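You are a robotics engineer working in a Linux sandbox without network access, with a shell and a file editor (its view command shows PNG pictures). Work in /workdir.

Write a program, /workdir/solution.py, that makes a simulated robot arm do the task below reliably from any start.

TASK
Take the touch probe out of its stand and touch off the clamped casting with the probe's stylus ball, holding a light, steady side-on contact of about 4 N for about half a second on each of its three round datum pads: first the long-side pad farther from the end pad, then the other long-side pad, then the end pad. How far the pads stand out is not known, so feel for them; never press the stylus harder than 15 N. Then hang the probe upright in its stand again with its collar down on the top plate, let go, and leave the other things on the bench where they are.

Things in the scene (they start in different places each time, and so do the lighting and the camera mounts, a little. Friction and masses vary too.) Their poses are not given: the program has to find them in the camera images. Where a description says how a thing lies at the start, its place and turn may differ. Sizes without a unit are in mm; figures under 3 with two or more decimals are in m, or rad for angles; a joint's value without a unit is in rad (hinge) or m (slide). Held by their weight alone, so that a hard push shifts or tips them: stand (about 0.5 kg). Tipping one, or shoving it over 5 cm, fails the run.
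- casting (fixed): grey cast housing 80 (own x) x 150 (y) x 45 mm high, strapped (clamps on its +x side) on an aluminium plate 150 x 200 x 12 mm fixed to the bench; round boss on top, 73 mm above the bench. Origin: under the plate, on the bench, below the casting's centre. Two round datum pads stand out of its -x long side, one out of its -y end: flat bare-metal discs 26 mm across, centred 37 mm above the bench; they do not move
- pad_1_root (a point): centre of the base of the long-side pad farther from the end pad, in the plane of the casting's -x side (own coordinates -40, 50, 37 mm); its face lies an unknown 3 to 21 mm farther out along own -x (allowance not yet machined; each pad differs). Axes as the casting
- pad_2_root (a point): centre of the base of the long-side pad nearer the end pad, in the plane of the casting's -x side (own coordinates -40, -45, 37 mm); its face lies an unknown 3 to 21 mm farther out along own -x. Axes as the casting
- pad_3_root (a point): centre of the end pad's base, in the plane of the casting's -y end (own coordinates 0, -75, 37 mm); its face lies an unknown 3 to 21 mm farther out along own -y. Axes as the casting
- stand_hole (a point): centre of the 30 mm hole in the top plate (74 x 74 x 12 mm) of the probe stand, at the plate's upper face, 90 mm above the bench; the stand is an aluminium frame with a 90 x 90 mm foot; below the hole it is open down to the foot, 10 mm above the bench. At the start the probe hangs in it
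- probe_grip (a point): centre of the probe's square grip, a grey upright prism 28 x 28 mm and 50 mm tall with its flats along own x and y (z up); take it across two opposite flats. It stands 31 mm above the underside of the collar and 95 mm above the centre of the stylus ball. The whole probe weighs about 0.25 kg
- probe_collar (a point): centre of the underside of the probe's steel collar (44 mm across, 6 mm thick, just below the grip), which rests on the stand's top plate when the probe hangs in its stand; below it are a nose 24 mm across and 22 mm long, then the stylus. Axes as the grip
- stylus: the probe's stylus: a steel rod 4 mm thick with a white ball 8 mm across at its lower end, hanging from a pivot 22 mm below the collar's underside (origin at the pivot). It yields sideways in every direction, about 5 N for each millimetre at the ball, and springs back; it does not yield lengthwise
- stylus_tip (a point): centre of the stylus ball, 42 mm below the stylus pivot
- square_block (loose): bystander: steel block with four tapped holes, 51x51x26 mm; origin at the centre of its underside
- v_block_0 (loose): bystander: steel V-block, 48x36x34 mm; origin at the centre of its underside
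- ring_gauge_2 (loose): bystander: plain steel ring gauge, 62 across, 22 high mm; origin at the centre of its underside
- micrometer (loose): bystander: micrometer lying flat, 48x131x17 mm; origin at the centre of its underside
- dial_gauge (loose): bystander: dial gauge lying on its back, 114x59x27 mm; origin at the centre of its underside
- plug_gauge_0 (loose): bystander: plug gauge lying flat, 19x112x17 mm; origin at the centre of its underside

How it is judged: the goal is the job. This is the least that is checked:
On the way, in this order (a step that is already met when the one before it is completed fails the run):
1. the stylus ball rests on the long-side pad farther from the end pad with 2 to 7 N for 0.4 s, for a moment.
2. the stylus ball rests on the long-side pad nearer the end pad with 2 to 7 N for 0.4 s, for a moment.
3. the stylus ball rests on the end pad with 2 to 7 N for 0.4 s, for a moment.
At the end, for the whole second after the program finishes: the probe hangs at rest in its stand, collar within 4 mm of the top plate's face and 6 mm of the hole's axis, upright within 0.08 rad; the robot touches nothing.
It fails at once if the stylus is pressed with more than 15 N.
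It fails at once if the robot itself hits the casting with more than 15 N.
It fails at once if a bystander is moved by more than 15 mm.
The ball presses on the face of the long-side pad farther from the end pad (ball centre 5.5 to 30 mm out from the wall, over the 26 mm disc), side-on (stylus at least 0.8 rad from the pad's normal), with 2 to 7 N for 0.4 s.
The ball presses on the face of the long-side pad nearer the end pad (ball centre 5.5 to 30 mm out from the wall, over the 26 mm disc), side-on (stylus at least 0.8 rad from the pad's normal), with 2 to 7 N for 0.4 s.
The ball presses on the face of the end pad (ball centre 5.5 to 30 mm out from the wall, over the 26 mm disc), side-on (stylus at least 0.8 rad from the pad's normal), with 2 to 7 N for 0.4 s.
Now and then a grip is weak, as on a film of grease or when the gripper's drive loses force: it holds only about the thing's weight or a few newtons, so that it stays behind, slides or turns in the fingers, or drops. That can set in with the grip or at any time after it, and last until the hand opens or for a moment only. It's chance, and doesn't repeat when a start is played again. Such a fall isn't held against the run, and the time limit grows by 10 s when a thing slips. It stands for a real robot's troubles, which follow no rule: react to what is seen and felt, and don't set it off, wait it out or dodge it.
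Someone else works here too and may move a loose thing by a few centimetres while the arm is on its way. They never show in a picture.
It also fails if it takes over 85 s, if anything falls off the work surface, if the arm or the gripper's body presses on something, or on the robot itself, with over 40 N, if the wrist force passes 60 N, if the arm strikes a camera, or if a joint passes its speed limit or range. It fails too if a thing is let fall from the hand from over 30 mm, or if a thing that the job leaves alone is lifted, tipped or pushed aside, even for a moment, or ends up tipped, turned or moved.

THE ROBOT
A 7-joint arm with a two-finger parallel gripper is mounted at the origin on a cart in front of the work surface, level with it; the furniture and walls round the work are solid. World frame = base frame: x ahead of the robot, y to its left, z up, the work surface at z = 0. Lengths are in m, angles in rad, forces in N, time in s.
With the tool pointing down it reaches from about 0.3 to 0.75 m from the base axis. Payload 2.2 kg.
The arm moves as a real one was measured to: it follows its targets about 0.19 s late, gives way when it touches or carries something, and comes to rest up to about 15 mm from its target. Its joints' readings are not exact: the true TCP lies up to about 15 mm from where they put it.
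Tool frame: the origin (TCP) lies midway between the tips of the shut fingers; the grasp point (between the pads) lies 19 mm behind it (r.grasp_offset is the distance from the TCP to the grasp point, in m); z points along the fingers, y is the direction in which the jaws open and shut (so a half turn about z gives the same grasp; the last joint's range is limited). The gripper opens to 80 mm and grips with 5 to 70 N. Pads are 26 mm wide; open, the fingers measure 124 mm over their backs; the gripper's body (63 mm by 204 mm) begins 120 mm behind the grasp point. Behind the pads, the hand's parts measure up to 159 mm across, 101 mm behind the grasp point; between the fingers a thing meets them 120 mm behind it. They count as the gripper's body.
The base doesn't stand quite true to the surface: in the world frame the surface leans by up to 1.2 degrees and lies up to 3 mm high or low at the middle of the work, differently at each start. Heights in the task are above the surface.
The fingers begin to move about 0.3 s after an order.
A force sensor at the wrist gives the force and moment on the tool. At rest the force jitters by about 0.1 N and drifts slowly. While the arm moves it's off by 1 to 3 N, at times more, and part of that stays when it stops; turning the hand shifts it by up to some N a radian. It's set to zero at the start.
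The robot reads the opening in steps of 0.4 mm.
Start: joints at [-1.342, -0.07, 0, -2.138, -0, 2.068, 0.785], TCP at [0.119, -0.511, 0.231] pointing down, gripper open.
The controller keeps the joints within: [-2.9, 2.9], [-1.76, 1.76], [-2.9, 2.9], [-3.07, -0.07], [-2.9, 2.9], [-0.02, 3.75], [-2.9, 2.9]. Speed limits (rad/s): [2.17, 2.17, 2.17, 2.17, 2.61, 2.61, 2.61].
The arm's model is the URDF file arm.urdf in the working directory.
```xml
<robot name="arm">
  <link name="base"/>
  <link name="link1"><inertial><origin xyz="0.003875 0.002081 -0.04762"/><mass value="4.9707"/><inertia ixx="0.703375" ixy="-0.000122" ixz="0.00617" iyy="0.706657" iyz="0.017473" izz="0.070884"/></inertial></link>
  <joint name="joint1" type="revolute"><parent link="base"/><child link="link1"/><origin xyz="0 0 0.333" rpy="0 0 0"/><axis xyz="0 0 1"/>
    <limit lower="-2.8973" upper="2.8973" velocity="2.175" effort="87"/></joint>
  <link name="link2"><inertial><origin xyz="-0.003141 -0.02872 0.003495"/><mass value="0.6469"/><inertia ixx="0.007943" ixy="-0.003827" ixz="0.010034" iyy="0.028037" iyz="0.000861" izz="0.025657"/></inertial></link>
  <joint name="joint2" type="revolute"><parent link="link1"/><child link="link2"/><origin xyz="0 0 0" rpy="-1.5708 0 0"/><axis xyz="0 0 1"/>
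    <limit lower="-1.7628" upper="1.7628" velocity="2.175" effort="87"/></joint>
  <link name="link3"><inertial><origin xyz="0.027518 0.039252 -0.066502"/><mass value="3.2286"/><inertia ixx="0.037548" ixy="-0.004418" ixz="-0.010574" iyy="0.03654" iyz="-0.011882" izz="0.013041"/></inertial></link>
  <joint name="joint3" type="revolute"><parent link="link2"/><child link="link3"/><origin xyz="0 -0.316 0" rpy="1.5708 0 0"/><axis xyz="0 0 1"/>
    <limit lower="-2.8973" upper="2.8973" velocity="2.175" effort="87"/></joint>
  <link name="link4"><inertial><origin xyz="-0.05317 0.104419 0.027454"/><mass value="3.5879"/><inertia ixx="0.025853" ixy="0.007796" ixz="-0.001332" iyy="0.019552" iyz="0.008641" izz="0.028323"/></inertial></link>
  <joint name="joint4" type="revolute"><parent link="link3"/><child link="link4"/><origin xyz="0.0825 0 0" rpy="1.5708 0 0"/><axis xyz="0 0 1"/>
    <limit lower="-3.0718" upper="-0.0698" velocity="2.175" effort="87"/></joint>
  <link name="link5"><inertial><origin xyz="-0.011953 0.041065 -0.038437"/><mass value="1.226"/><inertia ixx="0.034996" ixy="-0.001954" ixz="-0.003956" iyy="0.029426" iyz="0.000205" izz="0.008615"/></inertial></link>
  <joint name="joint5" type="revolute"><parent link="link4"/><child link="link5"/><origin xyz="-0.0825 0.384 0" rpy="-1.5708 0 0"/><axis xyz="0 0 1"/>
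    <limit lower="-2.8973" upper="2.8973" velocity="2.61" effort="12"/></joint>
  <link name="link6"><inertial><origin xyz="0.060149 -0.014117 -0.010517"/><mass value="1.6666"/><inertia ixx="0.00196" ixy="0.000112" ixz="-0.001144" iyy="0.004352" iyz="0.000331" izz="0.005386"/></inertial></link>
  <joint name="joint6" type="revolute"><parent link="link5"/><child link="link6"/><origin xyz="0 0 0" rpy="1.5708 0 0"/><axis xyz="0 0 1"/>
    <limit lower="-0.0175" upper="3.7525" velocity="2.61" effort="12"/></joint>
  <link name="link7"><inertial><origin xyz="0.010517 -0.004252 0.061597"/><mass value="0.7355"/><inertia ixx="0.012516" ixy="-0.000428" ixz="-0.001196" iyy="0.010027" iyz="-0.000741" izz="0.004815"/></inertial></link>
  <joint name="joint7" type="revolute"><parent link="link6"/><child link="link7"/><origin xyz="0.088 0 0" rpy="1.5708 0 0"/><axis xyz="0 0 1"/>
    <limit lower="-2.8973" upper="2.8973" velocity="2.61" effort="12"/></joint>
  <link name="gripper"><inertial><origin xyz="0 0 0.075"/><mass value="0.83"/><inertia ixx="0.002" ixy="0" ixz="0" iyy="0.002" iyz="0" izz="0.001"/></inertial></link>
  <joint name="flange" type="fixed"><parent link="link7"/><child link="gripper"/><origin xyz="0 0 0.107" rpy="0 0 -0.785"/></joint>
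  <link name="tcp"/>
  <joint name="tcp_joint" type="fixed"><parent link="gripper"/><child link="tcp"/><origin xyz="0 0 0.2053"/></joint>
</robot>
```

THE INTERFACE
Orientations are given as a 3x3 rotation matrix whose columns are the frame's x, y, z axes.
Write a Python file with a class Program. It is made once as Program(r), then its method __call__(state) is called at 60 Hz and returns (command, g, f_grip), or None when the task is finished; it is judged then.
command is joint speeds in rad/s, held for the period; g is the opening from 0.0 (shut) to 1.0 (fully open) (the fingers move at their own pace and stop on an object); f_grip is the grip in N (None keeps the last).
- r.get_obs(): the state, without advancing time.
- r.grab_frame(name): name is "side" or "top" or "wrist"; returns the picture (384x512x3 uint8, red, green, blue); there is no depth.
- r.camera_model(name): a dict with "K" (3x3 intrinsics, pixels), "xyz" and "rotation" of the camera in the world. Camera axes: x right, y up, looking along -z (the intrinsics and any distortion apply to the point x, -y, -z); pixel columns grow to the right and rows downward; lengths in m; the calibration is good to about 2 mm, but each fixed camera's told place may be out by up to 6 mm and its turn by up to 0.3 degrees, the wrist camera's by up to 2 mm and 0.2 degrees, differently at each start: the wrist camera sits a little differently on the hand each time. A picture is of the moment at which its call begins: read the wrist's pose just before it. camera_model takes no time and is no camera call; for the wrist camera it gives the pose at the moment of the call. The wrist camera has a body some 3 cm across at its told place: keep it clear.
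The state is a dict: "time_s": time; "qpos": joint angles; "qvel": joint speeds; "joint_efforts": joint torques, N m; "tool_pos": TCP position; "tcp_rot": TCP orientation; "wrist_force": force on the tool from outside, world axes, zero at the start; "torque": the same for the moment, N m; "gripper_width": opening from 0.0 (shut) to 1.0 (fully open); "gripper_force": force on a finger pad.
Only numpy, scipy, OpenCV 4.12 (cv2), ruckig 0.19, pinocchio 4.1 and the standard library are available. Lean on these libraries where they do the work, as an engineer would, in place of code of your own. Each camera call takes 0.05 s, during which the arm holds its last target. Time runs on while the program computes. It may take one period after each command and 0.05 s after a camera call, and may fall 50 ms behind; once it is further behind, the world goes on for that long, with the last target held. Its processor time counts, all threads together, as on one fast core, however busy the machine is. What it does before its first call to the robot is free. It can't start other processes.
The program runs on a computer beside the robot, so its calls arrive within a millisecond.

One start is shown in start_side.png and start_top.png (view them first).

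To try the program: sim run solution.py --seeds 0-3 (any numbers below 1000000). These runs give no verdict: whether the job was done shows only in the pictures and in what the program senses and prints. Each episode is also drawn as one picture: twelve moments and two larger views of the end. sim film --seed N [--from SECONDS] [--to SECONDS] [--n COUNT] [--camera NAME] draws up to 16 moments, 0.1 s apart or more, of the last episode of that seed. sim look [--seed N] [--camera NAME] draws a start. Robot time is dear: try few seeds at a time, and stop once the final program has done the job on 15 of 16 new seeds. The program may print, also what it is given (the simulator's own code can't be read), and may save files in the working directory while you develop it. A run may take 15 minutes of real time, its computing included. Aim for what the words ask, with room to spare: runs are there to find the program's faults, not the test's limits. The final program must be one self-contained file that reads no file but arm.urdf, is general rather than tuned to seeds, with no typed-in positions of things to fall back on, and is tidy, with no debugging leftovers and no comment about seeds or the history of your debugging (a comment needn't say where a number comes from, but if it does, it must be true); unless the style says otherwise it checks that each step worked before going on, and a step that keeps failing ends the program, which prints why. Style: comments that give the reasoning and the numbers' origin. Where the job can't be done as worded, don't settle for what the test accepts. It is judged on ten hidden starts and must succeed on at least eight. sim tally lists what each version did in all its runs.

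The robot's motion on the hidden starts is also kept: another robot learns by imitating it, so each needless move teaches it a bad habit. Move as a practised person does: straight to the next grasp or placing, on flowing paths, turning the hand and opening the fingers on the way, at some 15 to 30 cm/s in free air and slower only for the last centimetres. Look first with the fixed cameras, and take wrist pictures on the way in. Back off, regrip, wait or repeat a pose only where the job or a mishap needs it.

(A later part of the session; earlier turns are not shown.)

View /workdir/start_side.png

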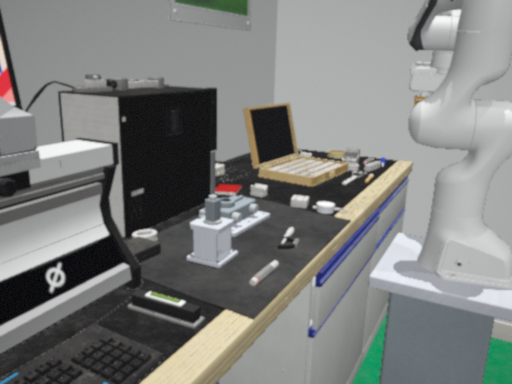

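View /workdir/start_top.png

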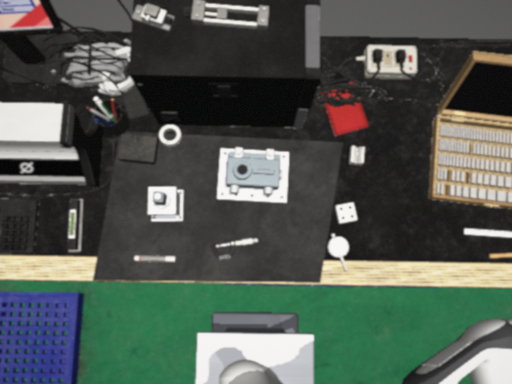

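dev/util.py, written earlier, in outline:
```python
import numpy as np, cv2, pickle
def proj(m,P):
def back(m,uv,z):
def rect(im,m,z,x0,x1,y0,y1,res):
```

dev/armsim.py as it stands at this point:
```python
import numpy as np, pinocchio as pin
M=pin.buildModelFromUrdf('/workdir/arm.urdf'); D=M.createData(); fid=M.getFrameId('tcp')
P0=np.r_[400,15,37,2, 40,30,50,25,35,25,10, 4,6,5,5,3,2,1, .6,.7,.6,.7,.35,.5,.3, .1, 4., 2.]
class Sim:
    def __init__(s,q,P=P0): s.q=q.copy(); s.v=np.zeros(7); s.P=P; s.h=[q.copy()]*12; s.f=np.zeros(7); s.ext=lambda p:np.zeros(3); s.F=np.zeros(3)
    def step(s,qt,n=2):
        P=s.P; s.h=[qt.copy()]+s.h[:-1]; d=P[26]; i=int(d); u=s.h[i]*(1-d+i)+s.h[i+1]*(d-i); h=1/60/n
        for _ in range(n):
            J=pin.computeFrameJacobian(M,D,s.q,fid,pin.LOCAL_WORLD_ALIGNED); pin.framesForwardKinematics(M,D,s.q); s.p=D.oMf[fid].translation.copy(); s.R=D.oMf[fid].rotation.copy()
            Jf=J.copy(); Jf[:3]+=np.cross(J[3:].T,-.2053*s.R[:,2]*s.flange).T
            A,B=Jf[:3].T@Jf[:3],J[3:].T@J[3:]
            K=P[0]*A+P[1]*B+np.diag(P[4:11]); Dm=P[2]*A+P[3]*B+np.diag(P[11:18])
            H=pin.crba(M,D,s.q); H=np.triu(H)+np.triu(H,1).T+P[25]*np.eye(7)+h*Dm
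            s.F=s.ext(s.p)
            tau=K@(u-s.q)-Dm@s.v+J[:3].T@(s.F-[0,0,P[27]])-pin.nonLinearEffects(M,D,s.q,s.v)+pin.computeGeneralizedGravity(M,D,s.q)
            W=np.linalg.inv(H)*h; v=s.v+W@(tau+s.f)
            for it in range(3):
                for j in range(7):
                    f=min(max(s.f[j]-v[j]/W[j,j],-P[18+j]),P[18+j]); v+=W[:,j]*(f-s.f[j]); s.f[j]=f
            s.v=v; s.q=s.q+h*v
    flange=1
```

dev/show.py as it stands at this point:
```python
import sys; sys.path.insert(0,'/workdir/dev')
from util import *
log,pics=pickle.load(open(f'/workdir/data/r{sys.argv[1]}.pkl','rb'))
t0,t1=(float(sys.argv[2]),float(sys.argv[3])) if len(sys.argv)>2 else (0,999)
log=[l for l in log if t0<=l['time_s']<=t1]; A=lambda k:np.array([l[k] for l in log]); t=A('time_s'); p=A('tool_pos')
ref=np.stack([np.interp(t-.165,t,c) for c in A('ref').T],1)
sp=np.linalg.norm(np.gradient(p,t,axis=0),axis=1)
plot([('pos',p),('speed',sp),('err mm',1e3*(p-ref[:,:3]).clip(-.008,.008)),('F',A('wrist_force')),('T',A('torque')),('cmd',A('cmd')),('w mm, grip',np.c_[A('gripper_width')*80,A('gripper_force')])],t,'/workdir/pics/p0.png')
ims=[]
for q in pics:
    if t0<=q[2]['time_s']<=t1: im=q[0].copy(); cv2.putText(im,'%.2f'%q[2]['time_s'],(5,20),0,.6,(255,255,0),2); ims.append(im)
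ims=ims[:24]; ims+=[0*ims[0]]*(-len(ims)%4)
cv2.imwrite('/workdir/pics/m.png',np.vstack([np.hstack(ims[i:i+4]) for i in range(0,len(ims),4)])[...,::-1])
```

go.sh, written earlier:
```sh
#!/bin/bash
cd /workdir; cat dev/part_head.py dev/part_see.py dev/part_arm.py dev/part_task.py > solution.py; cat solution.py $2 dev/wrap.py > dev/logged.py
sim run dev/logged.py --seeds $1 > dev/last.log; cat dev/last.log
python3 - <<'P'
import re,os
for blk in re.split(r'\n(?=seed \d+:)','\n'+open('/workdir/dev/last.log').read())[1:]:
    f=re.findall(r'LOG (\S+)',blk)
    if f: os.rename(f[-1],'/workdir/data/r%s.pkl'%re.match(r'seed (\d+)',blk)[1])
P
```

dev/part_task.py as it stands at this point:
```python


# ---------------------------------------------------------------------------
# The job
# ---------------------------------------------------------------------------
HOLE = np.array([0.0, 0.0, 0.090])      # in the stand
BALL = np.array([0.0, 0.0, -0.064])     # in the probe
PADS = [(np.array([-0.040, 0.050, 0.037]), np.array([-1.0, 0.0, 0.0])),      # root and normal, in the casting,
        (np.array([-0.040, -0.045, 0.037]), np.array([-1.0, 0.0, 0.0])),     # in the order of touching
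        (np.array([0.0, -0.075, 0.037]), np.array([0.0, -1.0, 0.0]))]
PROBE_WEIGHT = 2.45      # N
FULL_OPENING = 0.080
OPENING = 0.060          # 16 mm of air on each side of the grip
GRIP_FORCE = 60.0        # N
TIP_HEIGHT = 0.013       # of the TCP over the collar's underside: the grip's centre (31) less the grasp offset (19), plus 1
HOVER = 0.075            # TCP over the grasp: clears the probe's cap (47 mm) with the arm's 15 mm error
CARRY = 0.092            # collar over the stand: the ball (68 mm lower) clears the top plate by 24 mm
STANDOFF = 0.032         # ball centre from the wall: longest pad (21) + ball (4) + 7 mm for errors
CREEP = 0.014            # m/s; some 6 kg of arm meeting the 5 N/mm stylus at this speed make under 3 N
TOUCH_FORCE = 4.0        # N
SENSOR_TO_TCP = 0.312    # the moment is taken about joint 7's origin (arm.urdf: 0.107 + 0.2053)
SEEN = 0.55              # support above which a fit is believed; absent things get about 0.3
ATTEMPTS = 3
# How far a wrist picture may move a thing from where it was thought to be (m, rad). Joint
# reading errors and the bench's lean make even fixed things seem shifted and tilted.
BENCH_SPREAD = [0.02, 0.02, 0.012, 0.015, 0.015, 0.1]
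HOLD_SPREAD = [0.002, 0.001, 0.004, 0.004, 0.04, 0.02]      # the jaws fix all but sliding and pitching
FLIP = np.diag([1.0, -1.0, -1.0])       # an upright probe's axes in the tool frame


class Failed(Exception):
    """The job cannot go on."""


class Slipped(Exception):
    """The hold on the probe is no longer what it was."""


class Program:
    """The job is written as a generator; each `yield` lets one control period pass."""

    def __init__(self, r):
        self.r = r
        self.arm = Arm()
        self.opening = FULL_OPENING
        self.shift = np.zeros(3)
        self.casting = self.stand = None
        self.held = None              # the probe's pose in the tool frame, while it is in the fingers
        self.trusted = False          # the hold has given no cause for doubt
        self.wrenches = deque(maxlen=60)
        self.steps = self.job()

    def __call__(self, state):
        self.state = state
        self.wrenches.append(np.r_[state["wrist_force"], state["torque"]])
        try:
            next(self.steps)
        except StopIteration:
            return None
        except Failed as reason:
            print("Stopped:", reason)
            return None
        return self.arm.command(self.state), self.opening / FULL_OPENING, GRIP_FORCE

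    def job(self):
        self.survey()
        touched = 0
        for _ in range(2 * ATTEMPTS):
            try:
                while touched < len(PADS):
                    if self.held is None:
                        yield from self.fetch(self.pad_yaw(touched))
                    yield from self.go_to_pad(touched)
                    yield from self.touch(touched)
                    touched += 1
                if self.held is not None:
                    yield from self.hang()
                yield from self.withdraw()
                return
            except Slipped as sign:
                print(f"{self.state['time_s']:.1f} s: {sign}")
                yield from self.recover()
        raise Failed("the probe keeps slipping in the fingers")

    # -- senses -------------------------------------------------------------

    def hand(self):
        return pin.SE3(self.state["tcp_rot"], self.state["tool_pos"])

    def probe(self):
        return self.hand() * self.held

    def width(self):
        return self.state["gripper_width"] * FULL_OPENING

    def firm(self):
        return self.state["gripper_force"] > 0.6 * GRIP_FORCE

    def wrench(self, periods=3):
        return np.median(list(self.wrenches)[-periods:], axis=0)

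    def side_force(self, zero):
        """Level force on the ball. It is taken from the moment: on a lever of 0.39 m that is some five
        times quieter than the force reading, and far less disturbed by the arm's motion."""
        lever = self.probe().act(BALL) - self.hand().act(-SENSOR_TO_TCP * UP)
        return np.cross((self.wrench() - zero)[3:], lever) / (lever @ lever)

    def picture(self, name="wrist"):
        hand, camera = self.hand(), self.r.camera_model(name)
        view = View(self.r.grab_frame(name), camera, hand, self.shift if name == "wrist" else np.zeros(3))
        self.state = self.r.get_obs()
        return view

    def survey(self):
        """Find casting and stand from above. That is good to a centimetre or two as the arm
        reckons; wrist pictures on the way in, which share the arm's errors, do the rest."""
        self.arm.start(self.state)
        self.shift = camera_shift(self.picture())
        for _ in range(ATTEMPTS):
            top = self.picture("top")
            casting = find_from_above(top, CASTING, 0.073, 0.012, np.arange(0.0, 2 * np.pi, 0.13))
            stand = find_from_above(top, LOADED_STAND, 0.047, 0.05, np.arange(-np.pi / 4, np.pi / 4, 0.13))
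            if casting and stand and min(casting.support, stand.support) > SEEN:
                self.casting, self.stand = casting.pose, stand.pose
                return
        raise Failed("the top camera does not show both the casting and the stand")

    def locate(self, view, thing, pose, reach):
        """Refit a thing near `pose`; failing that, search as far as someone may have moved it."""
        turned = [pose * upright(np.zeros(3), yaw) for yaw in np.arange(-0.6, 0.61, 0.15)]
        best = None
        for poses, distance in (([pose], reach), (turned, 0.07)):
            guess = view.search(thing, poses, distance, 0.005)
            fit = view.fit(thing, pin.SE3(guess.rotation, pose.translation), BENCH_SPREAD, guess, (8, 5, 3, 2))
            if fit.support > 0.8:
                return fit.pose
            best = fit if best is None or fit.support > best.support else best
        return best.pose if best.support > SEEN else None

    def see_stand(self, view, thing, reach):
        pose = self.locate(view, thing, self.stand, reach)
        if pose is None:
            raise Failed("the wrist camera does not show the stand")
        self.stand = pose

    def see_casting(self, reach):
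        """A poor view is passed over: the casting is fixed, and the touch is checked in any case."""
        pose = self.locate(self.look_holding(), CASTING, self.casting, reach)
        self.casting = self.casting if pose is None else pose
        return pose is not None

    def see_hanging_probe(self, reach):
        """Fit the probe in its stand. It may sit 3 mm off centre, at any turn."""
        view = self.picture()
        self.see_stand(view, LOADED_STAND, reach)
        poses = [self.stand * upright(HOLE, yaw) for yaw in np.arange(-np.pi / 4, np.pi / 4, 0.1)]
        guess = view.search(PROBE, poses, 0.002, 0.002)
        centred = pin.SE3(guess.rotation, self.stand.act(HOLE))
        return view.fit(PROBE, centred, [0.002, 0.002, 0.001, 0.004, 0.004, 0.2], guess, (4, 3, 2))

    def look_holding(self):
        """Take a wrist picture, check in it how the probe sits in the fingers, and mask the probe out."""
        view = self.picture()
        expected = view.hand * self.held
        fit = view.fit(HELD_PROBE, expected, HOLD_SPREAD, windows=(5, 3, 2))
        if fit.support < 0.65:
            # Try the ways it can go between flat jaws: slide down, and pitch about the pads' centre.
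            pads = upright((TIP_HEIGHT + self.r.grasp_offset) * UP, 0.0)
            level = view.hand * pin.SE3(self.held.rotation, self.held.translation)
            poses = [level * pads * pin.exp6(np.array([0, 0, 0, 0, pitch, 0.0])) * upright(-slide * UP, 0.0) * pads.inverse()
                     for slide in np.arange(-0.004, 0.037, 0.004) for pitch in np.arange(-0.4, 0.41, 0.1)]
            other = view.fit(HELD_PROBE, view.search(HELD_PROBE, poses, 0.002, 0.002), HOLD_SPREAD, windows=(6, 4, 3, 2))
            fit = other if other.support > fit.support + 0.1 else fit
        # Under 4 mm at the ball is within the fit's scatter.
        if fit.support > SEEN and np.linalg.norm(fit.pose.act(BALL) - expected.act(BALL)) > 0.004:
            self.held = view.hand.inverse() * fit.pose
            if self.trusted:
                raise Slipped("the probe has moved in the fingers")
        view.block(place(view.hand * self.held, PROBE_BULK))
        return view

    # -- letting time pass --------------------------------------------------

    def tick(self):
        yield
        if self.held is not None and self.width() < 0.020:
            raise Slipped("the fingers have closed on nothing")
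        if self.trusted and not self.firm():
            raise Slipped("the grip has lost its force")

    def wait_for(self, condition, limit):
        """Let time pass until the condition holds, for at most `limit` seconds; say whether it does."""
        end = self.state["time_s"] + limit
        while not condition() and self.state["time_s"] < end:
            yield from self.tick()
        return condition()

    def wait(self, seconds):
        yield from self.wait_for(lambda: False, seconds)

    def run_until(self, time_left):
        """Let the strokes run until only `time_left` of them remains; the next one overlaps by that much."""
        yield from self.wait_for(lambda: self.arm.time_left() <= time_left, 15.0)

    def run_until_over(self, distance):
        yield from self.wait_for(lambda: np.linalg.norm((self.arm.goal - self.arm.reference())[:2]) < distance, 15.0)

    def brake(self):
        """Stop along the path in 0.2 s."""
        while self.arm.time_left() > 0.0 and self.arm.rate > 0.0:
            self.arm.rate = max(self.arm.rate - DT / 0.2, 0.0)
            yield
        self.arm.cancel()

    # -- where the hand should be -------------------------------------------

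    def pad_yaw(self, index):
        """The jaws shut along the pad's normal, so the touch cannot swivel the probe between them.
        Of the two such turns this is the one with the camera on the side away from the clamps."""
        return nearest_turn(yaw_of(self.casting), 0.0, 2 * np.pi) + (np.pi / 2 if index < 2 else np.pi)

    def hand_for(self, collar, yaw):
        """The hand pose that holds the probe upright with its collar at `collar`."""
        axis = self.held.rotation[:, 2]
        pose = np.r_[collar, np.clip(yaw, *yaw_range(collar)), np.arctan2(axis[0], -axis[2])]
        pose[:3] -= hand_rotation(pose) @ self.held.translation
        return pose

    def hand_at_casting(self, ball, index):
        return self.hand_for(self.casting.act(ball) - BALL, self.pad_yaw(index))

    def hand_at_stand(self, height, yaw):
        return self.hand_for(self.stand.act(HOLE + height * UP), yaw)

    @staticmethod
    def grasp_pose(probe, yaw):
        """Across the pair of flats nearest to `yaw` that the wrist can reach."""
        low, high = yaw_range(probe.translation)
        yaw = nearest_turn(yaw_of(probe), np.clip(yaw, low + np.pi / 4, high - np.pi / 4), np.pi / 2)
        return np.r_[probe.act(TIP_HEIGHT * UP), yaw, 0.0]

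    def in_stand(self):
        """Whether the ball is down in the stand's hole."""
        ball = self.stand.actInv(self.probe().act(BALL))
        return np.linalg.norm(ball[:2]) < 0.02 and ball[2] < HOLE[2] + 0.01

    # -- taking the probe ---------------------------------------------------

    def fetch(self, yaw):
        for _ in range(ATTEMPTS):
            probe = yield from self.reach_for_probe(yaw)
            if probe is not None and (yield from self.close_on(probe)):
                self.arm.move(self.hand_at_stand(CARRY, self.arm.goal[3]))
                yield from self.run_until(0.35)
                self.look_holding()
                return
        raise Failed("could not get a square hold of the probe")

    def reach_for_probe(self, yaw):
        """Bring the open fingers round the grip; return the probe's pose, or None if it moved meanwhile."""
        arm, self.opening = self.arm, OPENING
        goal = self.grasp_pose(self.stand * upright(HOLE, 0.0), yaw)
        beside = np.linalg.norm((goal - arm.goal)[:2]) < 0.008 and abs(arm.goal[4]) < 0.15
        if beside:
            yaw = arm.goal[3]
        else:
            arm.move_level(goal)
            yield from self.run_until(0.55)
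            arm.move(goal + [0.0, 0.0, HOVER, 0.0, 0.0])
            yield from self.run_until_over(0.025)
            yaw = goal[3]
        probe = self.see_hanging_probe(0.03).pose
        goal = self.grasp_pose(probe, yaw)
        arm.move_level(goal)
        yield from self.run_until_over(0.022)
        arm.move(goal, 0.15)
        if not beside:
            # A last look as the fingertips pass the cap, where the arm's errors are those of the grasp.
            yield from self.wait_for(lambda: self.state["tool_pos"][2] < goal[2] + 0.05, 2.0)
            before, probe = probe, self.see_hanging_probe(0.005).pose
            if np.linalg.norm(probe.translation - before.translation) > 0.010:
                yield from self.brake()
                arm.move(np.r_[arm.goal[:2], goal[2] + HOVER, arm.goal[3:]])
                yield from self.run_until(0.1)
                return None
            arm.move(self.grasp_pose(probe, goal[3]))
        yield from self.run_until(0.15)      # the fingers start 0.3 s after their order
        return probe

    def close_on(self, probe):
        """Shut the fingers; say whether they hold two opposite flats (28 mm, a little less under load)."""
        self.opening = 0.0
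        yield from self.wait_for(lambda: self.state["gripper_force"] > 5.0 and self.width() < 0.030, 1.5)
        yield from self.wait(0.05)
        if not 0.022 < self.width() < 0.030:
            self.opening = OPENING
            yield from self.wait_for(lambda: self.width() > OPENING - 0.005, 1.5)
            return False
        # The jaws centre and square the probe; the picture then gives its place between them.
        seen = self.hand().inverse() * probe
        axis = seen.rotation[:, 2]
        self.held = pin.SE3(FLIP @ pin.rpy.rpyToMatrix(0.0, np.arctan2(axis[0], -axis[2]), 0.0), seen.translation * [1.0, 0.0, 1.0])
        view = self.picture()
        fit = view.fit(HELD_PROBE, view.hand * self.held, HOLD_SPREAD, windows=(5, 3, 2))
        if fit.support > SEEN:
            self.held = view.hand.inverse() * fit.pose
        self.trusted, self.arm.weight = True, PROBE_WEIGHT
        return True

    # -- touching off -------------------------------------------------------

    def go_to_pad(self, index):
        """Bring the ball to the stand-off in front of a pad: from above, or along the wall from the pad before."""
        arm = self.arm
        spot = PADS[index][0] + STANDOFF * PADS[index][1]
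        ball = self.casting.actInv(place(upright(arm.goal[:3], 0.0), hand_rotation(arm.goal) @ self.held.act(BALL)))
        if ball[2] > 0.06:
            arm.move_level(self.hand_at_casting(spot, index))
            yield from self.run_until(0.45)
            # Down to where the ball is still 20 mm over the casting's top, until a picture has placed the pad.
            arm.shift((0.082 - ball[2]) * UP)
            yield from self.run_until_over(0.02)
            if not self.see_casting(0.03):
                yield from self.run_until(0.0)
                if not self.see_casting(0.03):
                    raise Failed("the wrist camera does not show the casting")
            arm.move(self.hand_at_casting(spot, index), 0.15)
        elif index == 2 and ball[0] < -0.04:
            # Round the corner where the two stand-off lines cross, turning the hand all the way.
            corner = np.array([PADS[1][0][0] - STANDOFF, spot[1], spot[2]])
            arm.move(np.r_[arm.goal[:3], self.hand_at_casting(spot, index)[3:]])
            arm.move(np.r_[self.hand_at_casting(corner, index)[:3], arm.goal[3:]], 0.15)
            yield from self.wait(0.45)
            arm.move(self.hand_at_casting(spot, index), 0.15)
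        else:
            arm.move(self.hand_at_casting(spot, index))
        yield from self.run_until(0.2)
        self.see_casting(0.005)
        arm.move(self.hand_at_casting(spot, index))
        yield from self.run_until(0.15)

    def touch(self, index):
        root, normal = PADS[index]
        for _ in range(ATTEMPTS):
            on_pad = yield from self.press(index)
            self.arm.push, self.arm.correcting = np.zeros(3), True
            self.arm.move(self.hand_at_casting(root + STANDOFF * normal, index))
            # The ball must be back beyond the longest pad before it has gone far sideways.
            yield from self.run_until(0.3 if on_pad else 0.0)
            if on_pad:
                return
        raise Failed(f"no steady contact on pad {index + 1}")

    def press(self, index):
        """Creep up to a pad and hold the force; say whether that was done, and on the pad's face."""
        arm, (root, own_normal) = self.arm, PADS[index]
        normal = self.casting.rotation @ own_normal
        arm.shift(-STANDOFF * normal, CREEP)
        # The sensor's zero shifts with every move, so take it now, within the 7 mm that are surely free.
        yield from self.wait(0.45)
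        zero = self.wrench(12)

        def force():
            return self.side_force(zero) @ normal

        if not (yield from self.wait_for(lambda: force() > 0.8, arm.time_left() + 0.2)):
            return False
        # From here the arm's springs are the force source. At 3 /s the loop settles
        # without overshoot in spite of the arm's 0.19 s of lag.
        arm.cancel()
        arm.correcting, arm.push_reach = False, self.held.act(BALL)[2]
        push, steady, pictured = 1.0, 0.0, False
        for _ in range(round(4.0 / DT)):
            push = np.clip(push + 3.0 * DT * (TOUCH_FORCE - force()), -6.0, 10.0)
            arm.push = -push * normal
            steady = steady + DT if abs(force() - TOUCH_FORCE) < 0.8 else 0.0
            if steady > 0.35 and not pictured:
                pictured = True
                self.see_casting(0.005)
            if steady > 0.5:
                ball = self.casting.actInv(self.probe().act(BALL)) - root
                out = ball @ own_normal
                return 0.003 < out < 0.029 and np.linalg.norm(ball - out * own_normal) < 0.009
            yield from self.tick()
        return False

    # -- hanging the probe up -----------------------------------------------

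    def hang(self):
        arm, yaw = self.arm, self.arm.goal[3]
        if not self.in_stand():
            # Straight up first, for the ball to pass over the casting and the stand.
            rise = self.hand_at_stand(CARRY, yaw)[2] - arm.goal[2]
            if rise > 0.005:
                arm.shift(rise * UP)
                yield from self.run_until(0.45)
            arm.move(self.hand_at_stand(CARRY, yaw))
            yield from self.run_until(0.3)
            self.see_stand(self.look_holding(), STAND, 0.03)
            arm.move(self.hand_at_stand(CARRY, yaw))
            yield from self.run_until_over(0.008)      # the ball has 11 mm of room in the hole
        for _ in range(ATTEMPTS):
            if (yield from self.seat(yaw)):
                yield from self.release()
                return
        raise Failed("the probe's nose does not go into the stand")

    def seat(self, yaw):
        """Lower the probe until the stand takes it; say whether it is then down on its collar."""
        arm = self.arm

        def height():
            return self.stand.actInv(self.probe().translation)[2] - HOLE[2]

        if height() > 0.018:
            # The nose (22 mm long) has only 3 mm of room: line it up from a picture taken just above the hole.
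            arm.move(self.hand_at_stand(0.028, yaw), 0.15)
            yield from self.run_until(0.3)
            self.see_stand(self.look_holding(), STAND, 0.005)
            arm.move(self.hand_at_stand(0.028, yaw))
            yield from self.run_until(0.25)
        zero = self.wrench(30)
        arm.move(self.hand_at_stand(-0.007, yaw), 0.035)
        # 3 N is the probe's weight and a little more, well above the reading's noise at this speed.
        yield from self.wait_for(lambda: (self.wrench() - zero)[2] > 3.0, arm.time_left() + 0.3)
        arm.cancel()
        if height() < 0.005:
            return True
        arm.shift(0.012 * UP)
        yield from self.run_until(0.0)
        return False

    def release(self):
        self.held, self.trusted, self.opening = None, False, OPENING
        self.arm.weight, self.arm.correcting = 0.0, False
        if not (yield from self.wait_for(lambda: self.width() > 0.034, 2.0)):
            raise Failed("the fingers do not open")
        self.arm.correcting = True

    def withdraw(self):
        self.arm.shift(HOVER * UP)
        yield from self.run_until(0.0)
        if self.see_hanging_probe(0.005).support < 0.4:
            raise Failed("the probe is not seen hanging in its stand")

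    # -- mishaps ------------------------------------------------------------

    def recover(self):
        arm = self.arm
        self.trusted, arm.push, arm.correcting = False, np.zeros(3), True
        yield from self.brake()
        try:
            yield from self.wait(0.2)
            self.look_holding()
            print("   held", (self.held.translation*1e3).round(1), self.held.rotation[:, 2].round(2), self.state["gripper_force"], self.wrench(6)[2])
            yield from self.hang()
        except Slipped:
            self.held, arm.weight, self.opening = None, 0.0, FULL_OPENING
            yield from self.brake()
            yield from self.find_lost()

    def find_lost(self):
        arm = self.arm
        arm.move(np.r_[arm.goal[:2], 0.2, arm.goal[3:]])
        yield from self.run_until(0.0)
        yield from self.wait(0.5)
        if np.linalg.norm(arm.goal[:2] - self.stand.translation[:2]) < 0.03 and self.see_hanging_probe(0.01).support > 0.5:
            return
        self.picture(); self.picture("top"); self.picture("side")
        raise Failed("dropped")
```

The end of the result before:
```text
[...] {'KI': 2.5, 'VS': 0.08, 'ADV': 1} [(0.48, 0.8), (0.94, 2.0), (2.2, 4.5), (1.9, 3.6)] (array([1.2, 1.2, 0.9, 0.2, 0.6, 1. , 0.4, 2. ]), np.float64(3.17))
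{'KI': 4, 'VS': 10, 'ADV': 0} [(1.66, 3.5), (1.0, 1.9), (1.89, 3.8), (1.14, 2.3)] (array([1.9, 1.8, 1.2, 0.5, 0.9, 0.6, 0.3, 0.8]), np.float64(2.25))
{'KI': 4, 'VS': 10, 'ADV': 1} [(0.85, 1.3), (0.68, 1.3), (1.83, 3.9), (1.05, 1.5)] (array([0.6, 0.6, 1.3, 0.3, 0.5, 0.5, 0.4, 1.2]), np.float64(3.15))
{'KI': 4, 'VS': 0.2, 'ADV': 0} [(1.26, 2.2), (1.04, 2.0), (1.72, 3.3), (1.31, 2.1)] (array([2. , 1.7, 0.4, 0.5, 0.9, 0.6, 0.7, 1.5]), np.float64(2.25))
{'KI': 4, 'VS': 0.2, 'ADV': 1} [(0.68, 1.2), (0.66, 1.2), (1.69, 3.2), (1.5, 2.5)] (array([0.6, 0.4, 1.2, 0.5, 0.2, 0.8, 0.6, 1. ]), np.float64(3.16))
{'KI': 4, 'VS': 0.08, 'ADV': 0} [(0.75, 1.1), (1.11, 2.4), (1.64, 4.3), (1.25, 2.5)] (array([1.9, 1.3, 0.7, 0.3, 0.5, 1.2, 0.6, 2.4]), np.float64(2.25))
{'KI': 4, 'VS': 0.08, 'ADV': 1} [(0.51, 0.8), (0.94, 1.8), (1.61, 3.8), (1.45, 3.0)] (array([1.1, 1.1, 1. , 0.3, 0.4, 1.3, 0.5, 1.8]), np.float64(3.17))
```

```bash
cd /workdir; cat > dev/fit2.py <<'E'
import sys,glob; sys.path.insert(0,'/workdir/dev')
from util import *; from armsim import *
from multiprocessing import Pool
PF=np.load('/workdir/dev/P.npy'); L=[]
for sd in range(4):
    log,_=pickle.load(open(f'/workdir/data/r{sd}.pkl','rb')); A=lambda k:np.array([l[k] for l in log]); t=A('time_s')
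    te=t[np.argmax(A('gripper_force')>1)]; T=np.arange(0,te,1/60)
    tc=np.r_[t[1:]-1/60,t[-1]]; qt=np.array([-1.342,-0.07,0,-2.138,0,2.068,0.785]); qt=np.vstack([qt,qt+np.cumsum(A('cmd'),0)/60]); i=np.searchsorted(tc,T+1e-3)
    L.append((T,qt[i],np.stack([np.interp(T,t,c) for c in A('qpos').T],1)))
def res(P,k):
    T,qt,q=L[k]; s=Sim(q[0],P); s.h=[qt[0]]*12; o=[]
    for u in qt: o.append(s.q); s.step(u,1)
    return (np.array(o)-q)
def PP(x):
    P=PF.copy(); P[18:25]*=np.exp(x[:7]); P[11:18]*=np.exp(x[7]); P[2:4]*=np.exp(x[7]); P[27]+=3*x[8]; P[26]+=3*x[9]; P[25]*=np.exp(3*x[10]); return P
def fit(k):
    from scipy.optimize import least_squares
    r=least_squares(lambda x:np.r_[res(PP(x-1),k).ravel(),.02*(x-1)],np.ones(11),diff_step=.02,max_nfev=12)
    return k,(res(PF,k).std(0)*1e3).round(1),(res(PP(r.x-1),k).std(0)*1e3).round(1),(r.x-1).round(2)
if __name__=='__main__':
    for r in Pool(4).map(fit,range(4)): print(*r)
E
OMP_NUM_THREADS=1 python3 dev/fit2.py; python3 dev/show.py 2 3 6
```

View /workdir/pics/p0.png

```text
0 [2.1 3.4 1.8 2.3 0.  1.9 1.5] [1.1 3.2 0.8 2.4 0.  1.6 1.3] [ 0.03 -0.1   0.41 -0.06  0.    0.06 -0.16  0.03  0.04 -0.05  0.05]
1 [1.7 1.4 0.6 1.2 0.  1.4 0.4] [1.2 1.2 0.6 1.1 0.  1.3 0.6] [-0.13  0.01 -0.11 -0.01  0.    0.03  0.02  0.03 -0.01 -0.1   0.09]
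2 [2.  3.2 1.6 2.2 0.  1.8 1.1] [1.2 3.1 0.9 2.2 0.  1.4 1.2] [ 0.11 -0.08  0.34 -0.04 -0.    0.07 -0.08  0.03  0.03 -0.07  0.09]
3 [2.  3.4 1.7 2.3 0.  1.9 1.5] [1.2 3.1 0.9 2.3 0.  1.4 1.3] [ 0.07 -0.11  0.34 -0.07  0.    0.07 -0.14  0.04  0.03 -0.09  0.08]
```

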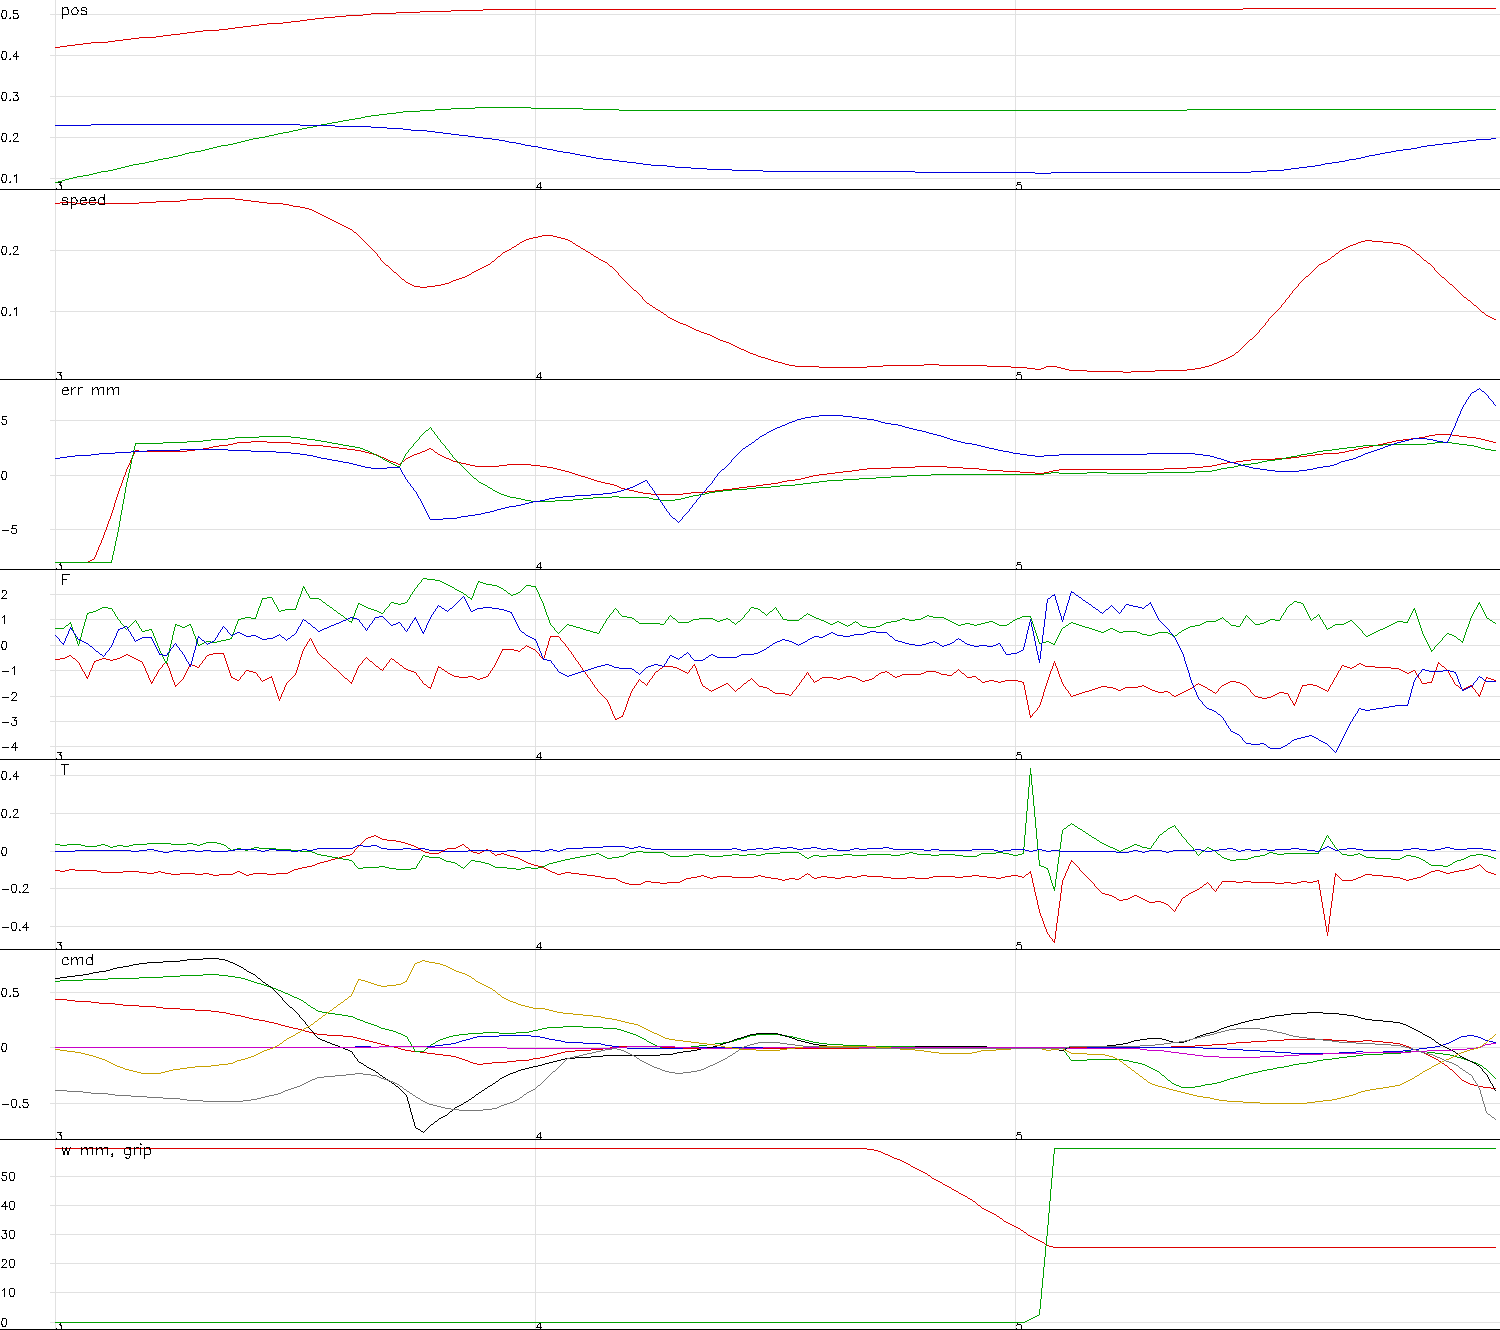

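```bash
cd /workdir; python3 - <<'E'
s=open('dev/part_task.py').read()
def rep(a,b):
    global s
    assert a in s,a
    s=s.replace(a,b)
rep("FLIP = np.diag([1.0, -1.0, -1.0])       # an upright probe's axes in the tool frame\n","GRASP = pin.SE3(FLIP, TIP_HEIGHT * UP)                      # the probe in the tool frame, held as intended\n")
rep("0.012, 0.015, 0.015, 0.1]","0.012, 0.025, 0.025, 0.1]")
a=s.index("    def hand_for("); b=s.index("    def in_stand")
s=s[:a]+'''    def hand_at(self, thing, collar, yaw):
        """The hand pose that holds the probe square to `thing`, its collar at a point of that thing."""
        point = thing.act(collar)
        return hand_pose(point, thing.rotation[:, 2], np.clip(yaw, *yaw_range(point)), self.held)

    def hand_at_casting(self, ball, index):
        return self.hand_at(self.casting, ball - BALL, self.pad_yaw(index))

    def hand_at_stand(self, height, yaw):
        return self.hand_at(self.stand, HOLE + height * UP, yaw)

    @staticmethod
    def grasp_pose(probe, yaw):
        """Across the pair of flats nearest to `yaw` that the wrist can reach."""
        low, high = yaw_range(probe.translation)
        yaw = nearest_turn(yaw_of(probe), np.clip(yaw, low + np.pi / 4, high - np.pi / 4), np.pi / 2)
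        return hand_pose(probe.translation, probe.rotation[:, 2], yaw, GRASP)

'''+s[b:]
rep("abs(arm.goal[4]) < 0.15","abs(arm.goal[5]) < 0.15")
rep("goal + [0.0, 0.0, HOVER, 0.0, 0.0]","goal + np.r_[HOVER * UP, np.zeros(3)]")
rep("pin.rpy.rpyToMatrix(0.0, np.arctan2(axis[0], -axis[2]), 0.0)","rot_y(np.arctan2(axis[0], -axis[2]))")
rep('''        arm.move(self.hand_at_stand(-0.007, yaw), 0.035)
''','''        if height() > 0.010:
            arm.move(self.hand_at_stand(0.005, yaw), 0.05)
            yield from self.wait_for(lambda: arm.time_left() < 0.15 or carried(), 2.0)
        if not carried():
            arm.move(self.hand_at_stand(-0.007, yaw), CREEP)
''')
rep('''        # 3 N is the probe's weight and a little more, well above the reading's noise at this speed.
        yield from self.wait_for(lambda: (self.wrench() - zero)[2] > 3.0, arm.time_left() + 0.3)
''','''            yield from self.wait_for(carried, arm.time_left() + 0.3)
''')
rep('''        if height() > 0.018:''','''        def carried():
            # The probe's weight and a little more: well above the reading's noise at this speed.
            return (self.wrench() - zero)[2] > PROBE_WEIGHT + 0.7

        if height() > 0.018:''')
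rep('''        self.picture(); self.picture("top"); self.picture("side")
''','''        arm.move(np.r_[arm.goal[:2], 0.25, np.pi/2, 0, 0]); yield from self.run_until(0.0); yield from self.wait(0.3)
        self.picture(); self.picture("side")
        arm.move(np.r_[arm.goal[:2], 0.16, np.pi, 0, 0]); yield from self.run_until(0.0); yield from self.wait(0.3)
        self.picture()
        arm.move(np.r_[.3,-.45, 0.3, 0, 0, 0]); yield from self.run_until(0.0); yield from self.wait(0.3)
        self.picture("top")
''')
open('dev/part_task.py','w').write(s)
E
cat > dev/inject.py <<'E'


_Clean = Program
class Program(_Clean):
    """Development only: lets go of the probe once, at a moment that depends on the start."""
    _t=None; _n=0; _done=False
    def __call__(s, st):
        if s._t is None and s.held is not None:
            rng=np.random.default_rng(int(abs(s.casting.translation[1])*1e7)+SALT); s._t=st["time_s"]+rng.uniform(*rng.choice(WHEN))
        c=super().__call__(st)
        if c is not None and s._t is not None and s._t<st["time_s"]<s._t+0.3:
            if not s._done: print("INJECT %.2f"%st["time_s"], st["tool_pos"].round(3)); s._done=True
            return c[0],0.40,c[2]
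        return c
SALT=0; WHEN=[(0.8,2.0),(2,12),(12,14.5)]
E
dev/go.sh 4-7 dev/inject.py
```

```text
seed 4: ran (16.84 s, 0.07 s of it while the program computed)
  peaks (forces smoothed over 0.04 s; joint_speed as a share of its limit): {'wrist_N': 5.08, 'joint_speed': 0.58}
  printed:
    3.61 loc top [12.2 -8.8  8. ]
    6.91 loc plate [ 14.6 -11.8   6. ]
    INJECT 7.03 [0.487 0.076 0.202]
    7.3 s: the grip has lost its force
    7.34 SLIP w 26.3 f 28.3 [0.489 0.064 0.158]
       held [ 1.7 -0.6 15.1] [-0.02 -0.   -1.  ] 26.663979162694886 0.08350247516354228
    Stopped: dropped
    LOG /workdir/data/run_1799222925468996346.pkl
seed 5: ran (19.56 s, 0.07 s of it while the program computed)
  peaks (forces smoothed over 0.04 s; joint_speed as a share of its limit): {'wrist_N': 12.07, 'joint_speed': 0.39}
  printed:
    3.52 loc top [ 9.  -8.2  7.8]
    6.79 loc plate [  9.9 -11.1   4.1]
    10.57 pad 0 peak 4.2 in3-5 0.77s F 4.0 ball [-8.8 -0.6 -0.5]
    INJECT 12.26 [ 0.521 -0.071  0.118]
    12.6 s: the grip has lost its force
    12.57 SLIP w 26.3 f 28.5 [ 0.525 -0.073  0.118]
       held [ 1.3 -0.4 15.5] [-0.02 -0.   -1.  ] 58.31177218882658 0.388394398553623
    Stopped: the probe's nose does not go into the stand
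    LOG /workdir/data/run_1799222927695624143.pkl
seed 6: ran (23.46 s, 0.17 s of it while the program computed)
  peaks (forces smoothed over 0.04 s; joint_speed as a share of its limit): {'wrist_N': 4.9, 'joint_speed': 0.58}
  printed:
    3.58 loc top [ 7.3 -7.1  8.2]
    6.92 loc plate [ 5.9 -8.6  8.2]
    10.51 pad 0 peak 4.2 in3-5 0.77s F 4.1 ball [-10.5   0.1  -0.3]
    13.51 pad 1 peak 4.2 in3-5 0.73s F 4.2 ball [-21.5   0.6  -1.1]
    INJECT 13.57 [ 0.49  -0.074  0.122]
    13.9 s: the grip has lost its force
    13.89 SLIP w 26.3 f 29.6 [ 0.481 -0.085  0.124]
       held [ 0.9 -0.5 14.8] [-0.02 -0.   -1.  ] 0.0 0.09499676368309842
    Stopped: dropped
    LOG /workdir/data/run_1799222924936514488.pkl
seed 7: ran (23.2 s, 0.08 s of it while the program computed)
  peaks (forces smoothed over 0.04 s; joint_speed as a share of its limit): {'wrist_N': 5.04, 'joint_speed': 0.58}
  printed:
    2.30 loc top [ -4.  -14.4  -0.4]
    5.87 loc plate [  2.3 -11.5   7.9]
    9.70 pad 0 peak 4.2 in3-5 0.77s F 4.0 ball [-7.4  0.4 -0.3]
    13.38 pad 1 peak 4.2 in3-5 0.78s F 4.1 ball [-12.4  -0.5  -0.5]
    INJECT 13.38 [ 0.567 -0.095  0.12 ]
    13.7 s: the grip has lost its force
    13.70 SLIP w 26.3 f 28.5 [ 0.552 -0.099  0.121]
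       held [ 2.3 -0.5 14.3] [-0.02 -0.   -1.  ] 0.0 -0.23720361358664604
    Stopped: dropped
    LOG /workdir/data/run_1799222933485744958.pkl
seed 4 drawn, picture: /workdir/pics/film_38_4.png
seed 5 drawn, picture: /workdir/pics/film_38_5.png
seed 6 drawn, picture: /workdir/pics/film_38_6.png
seed 7 drawn, picture: /workdir/pics/film_38_7.png
4 run
```

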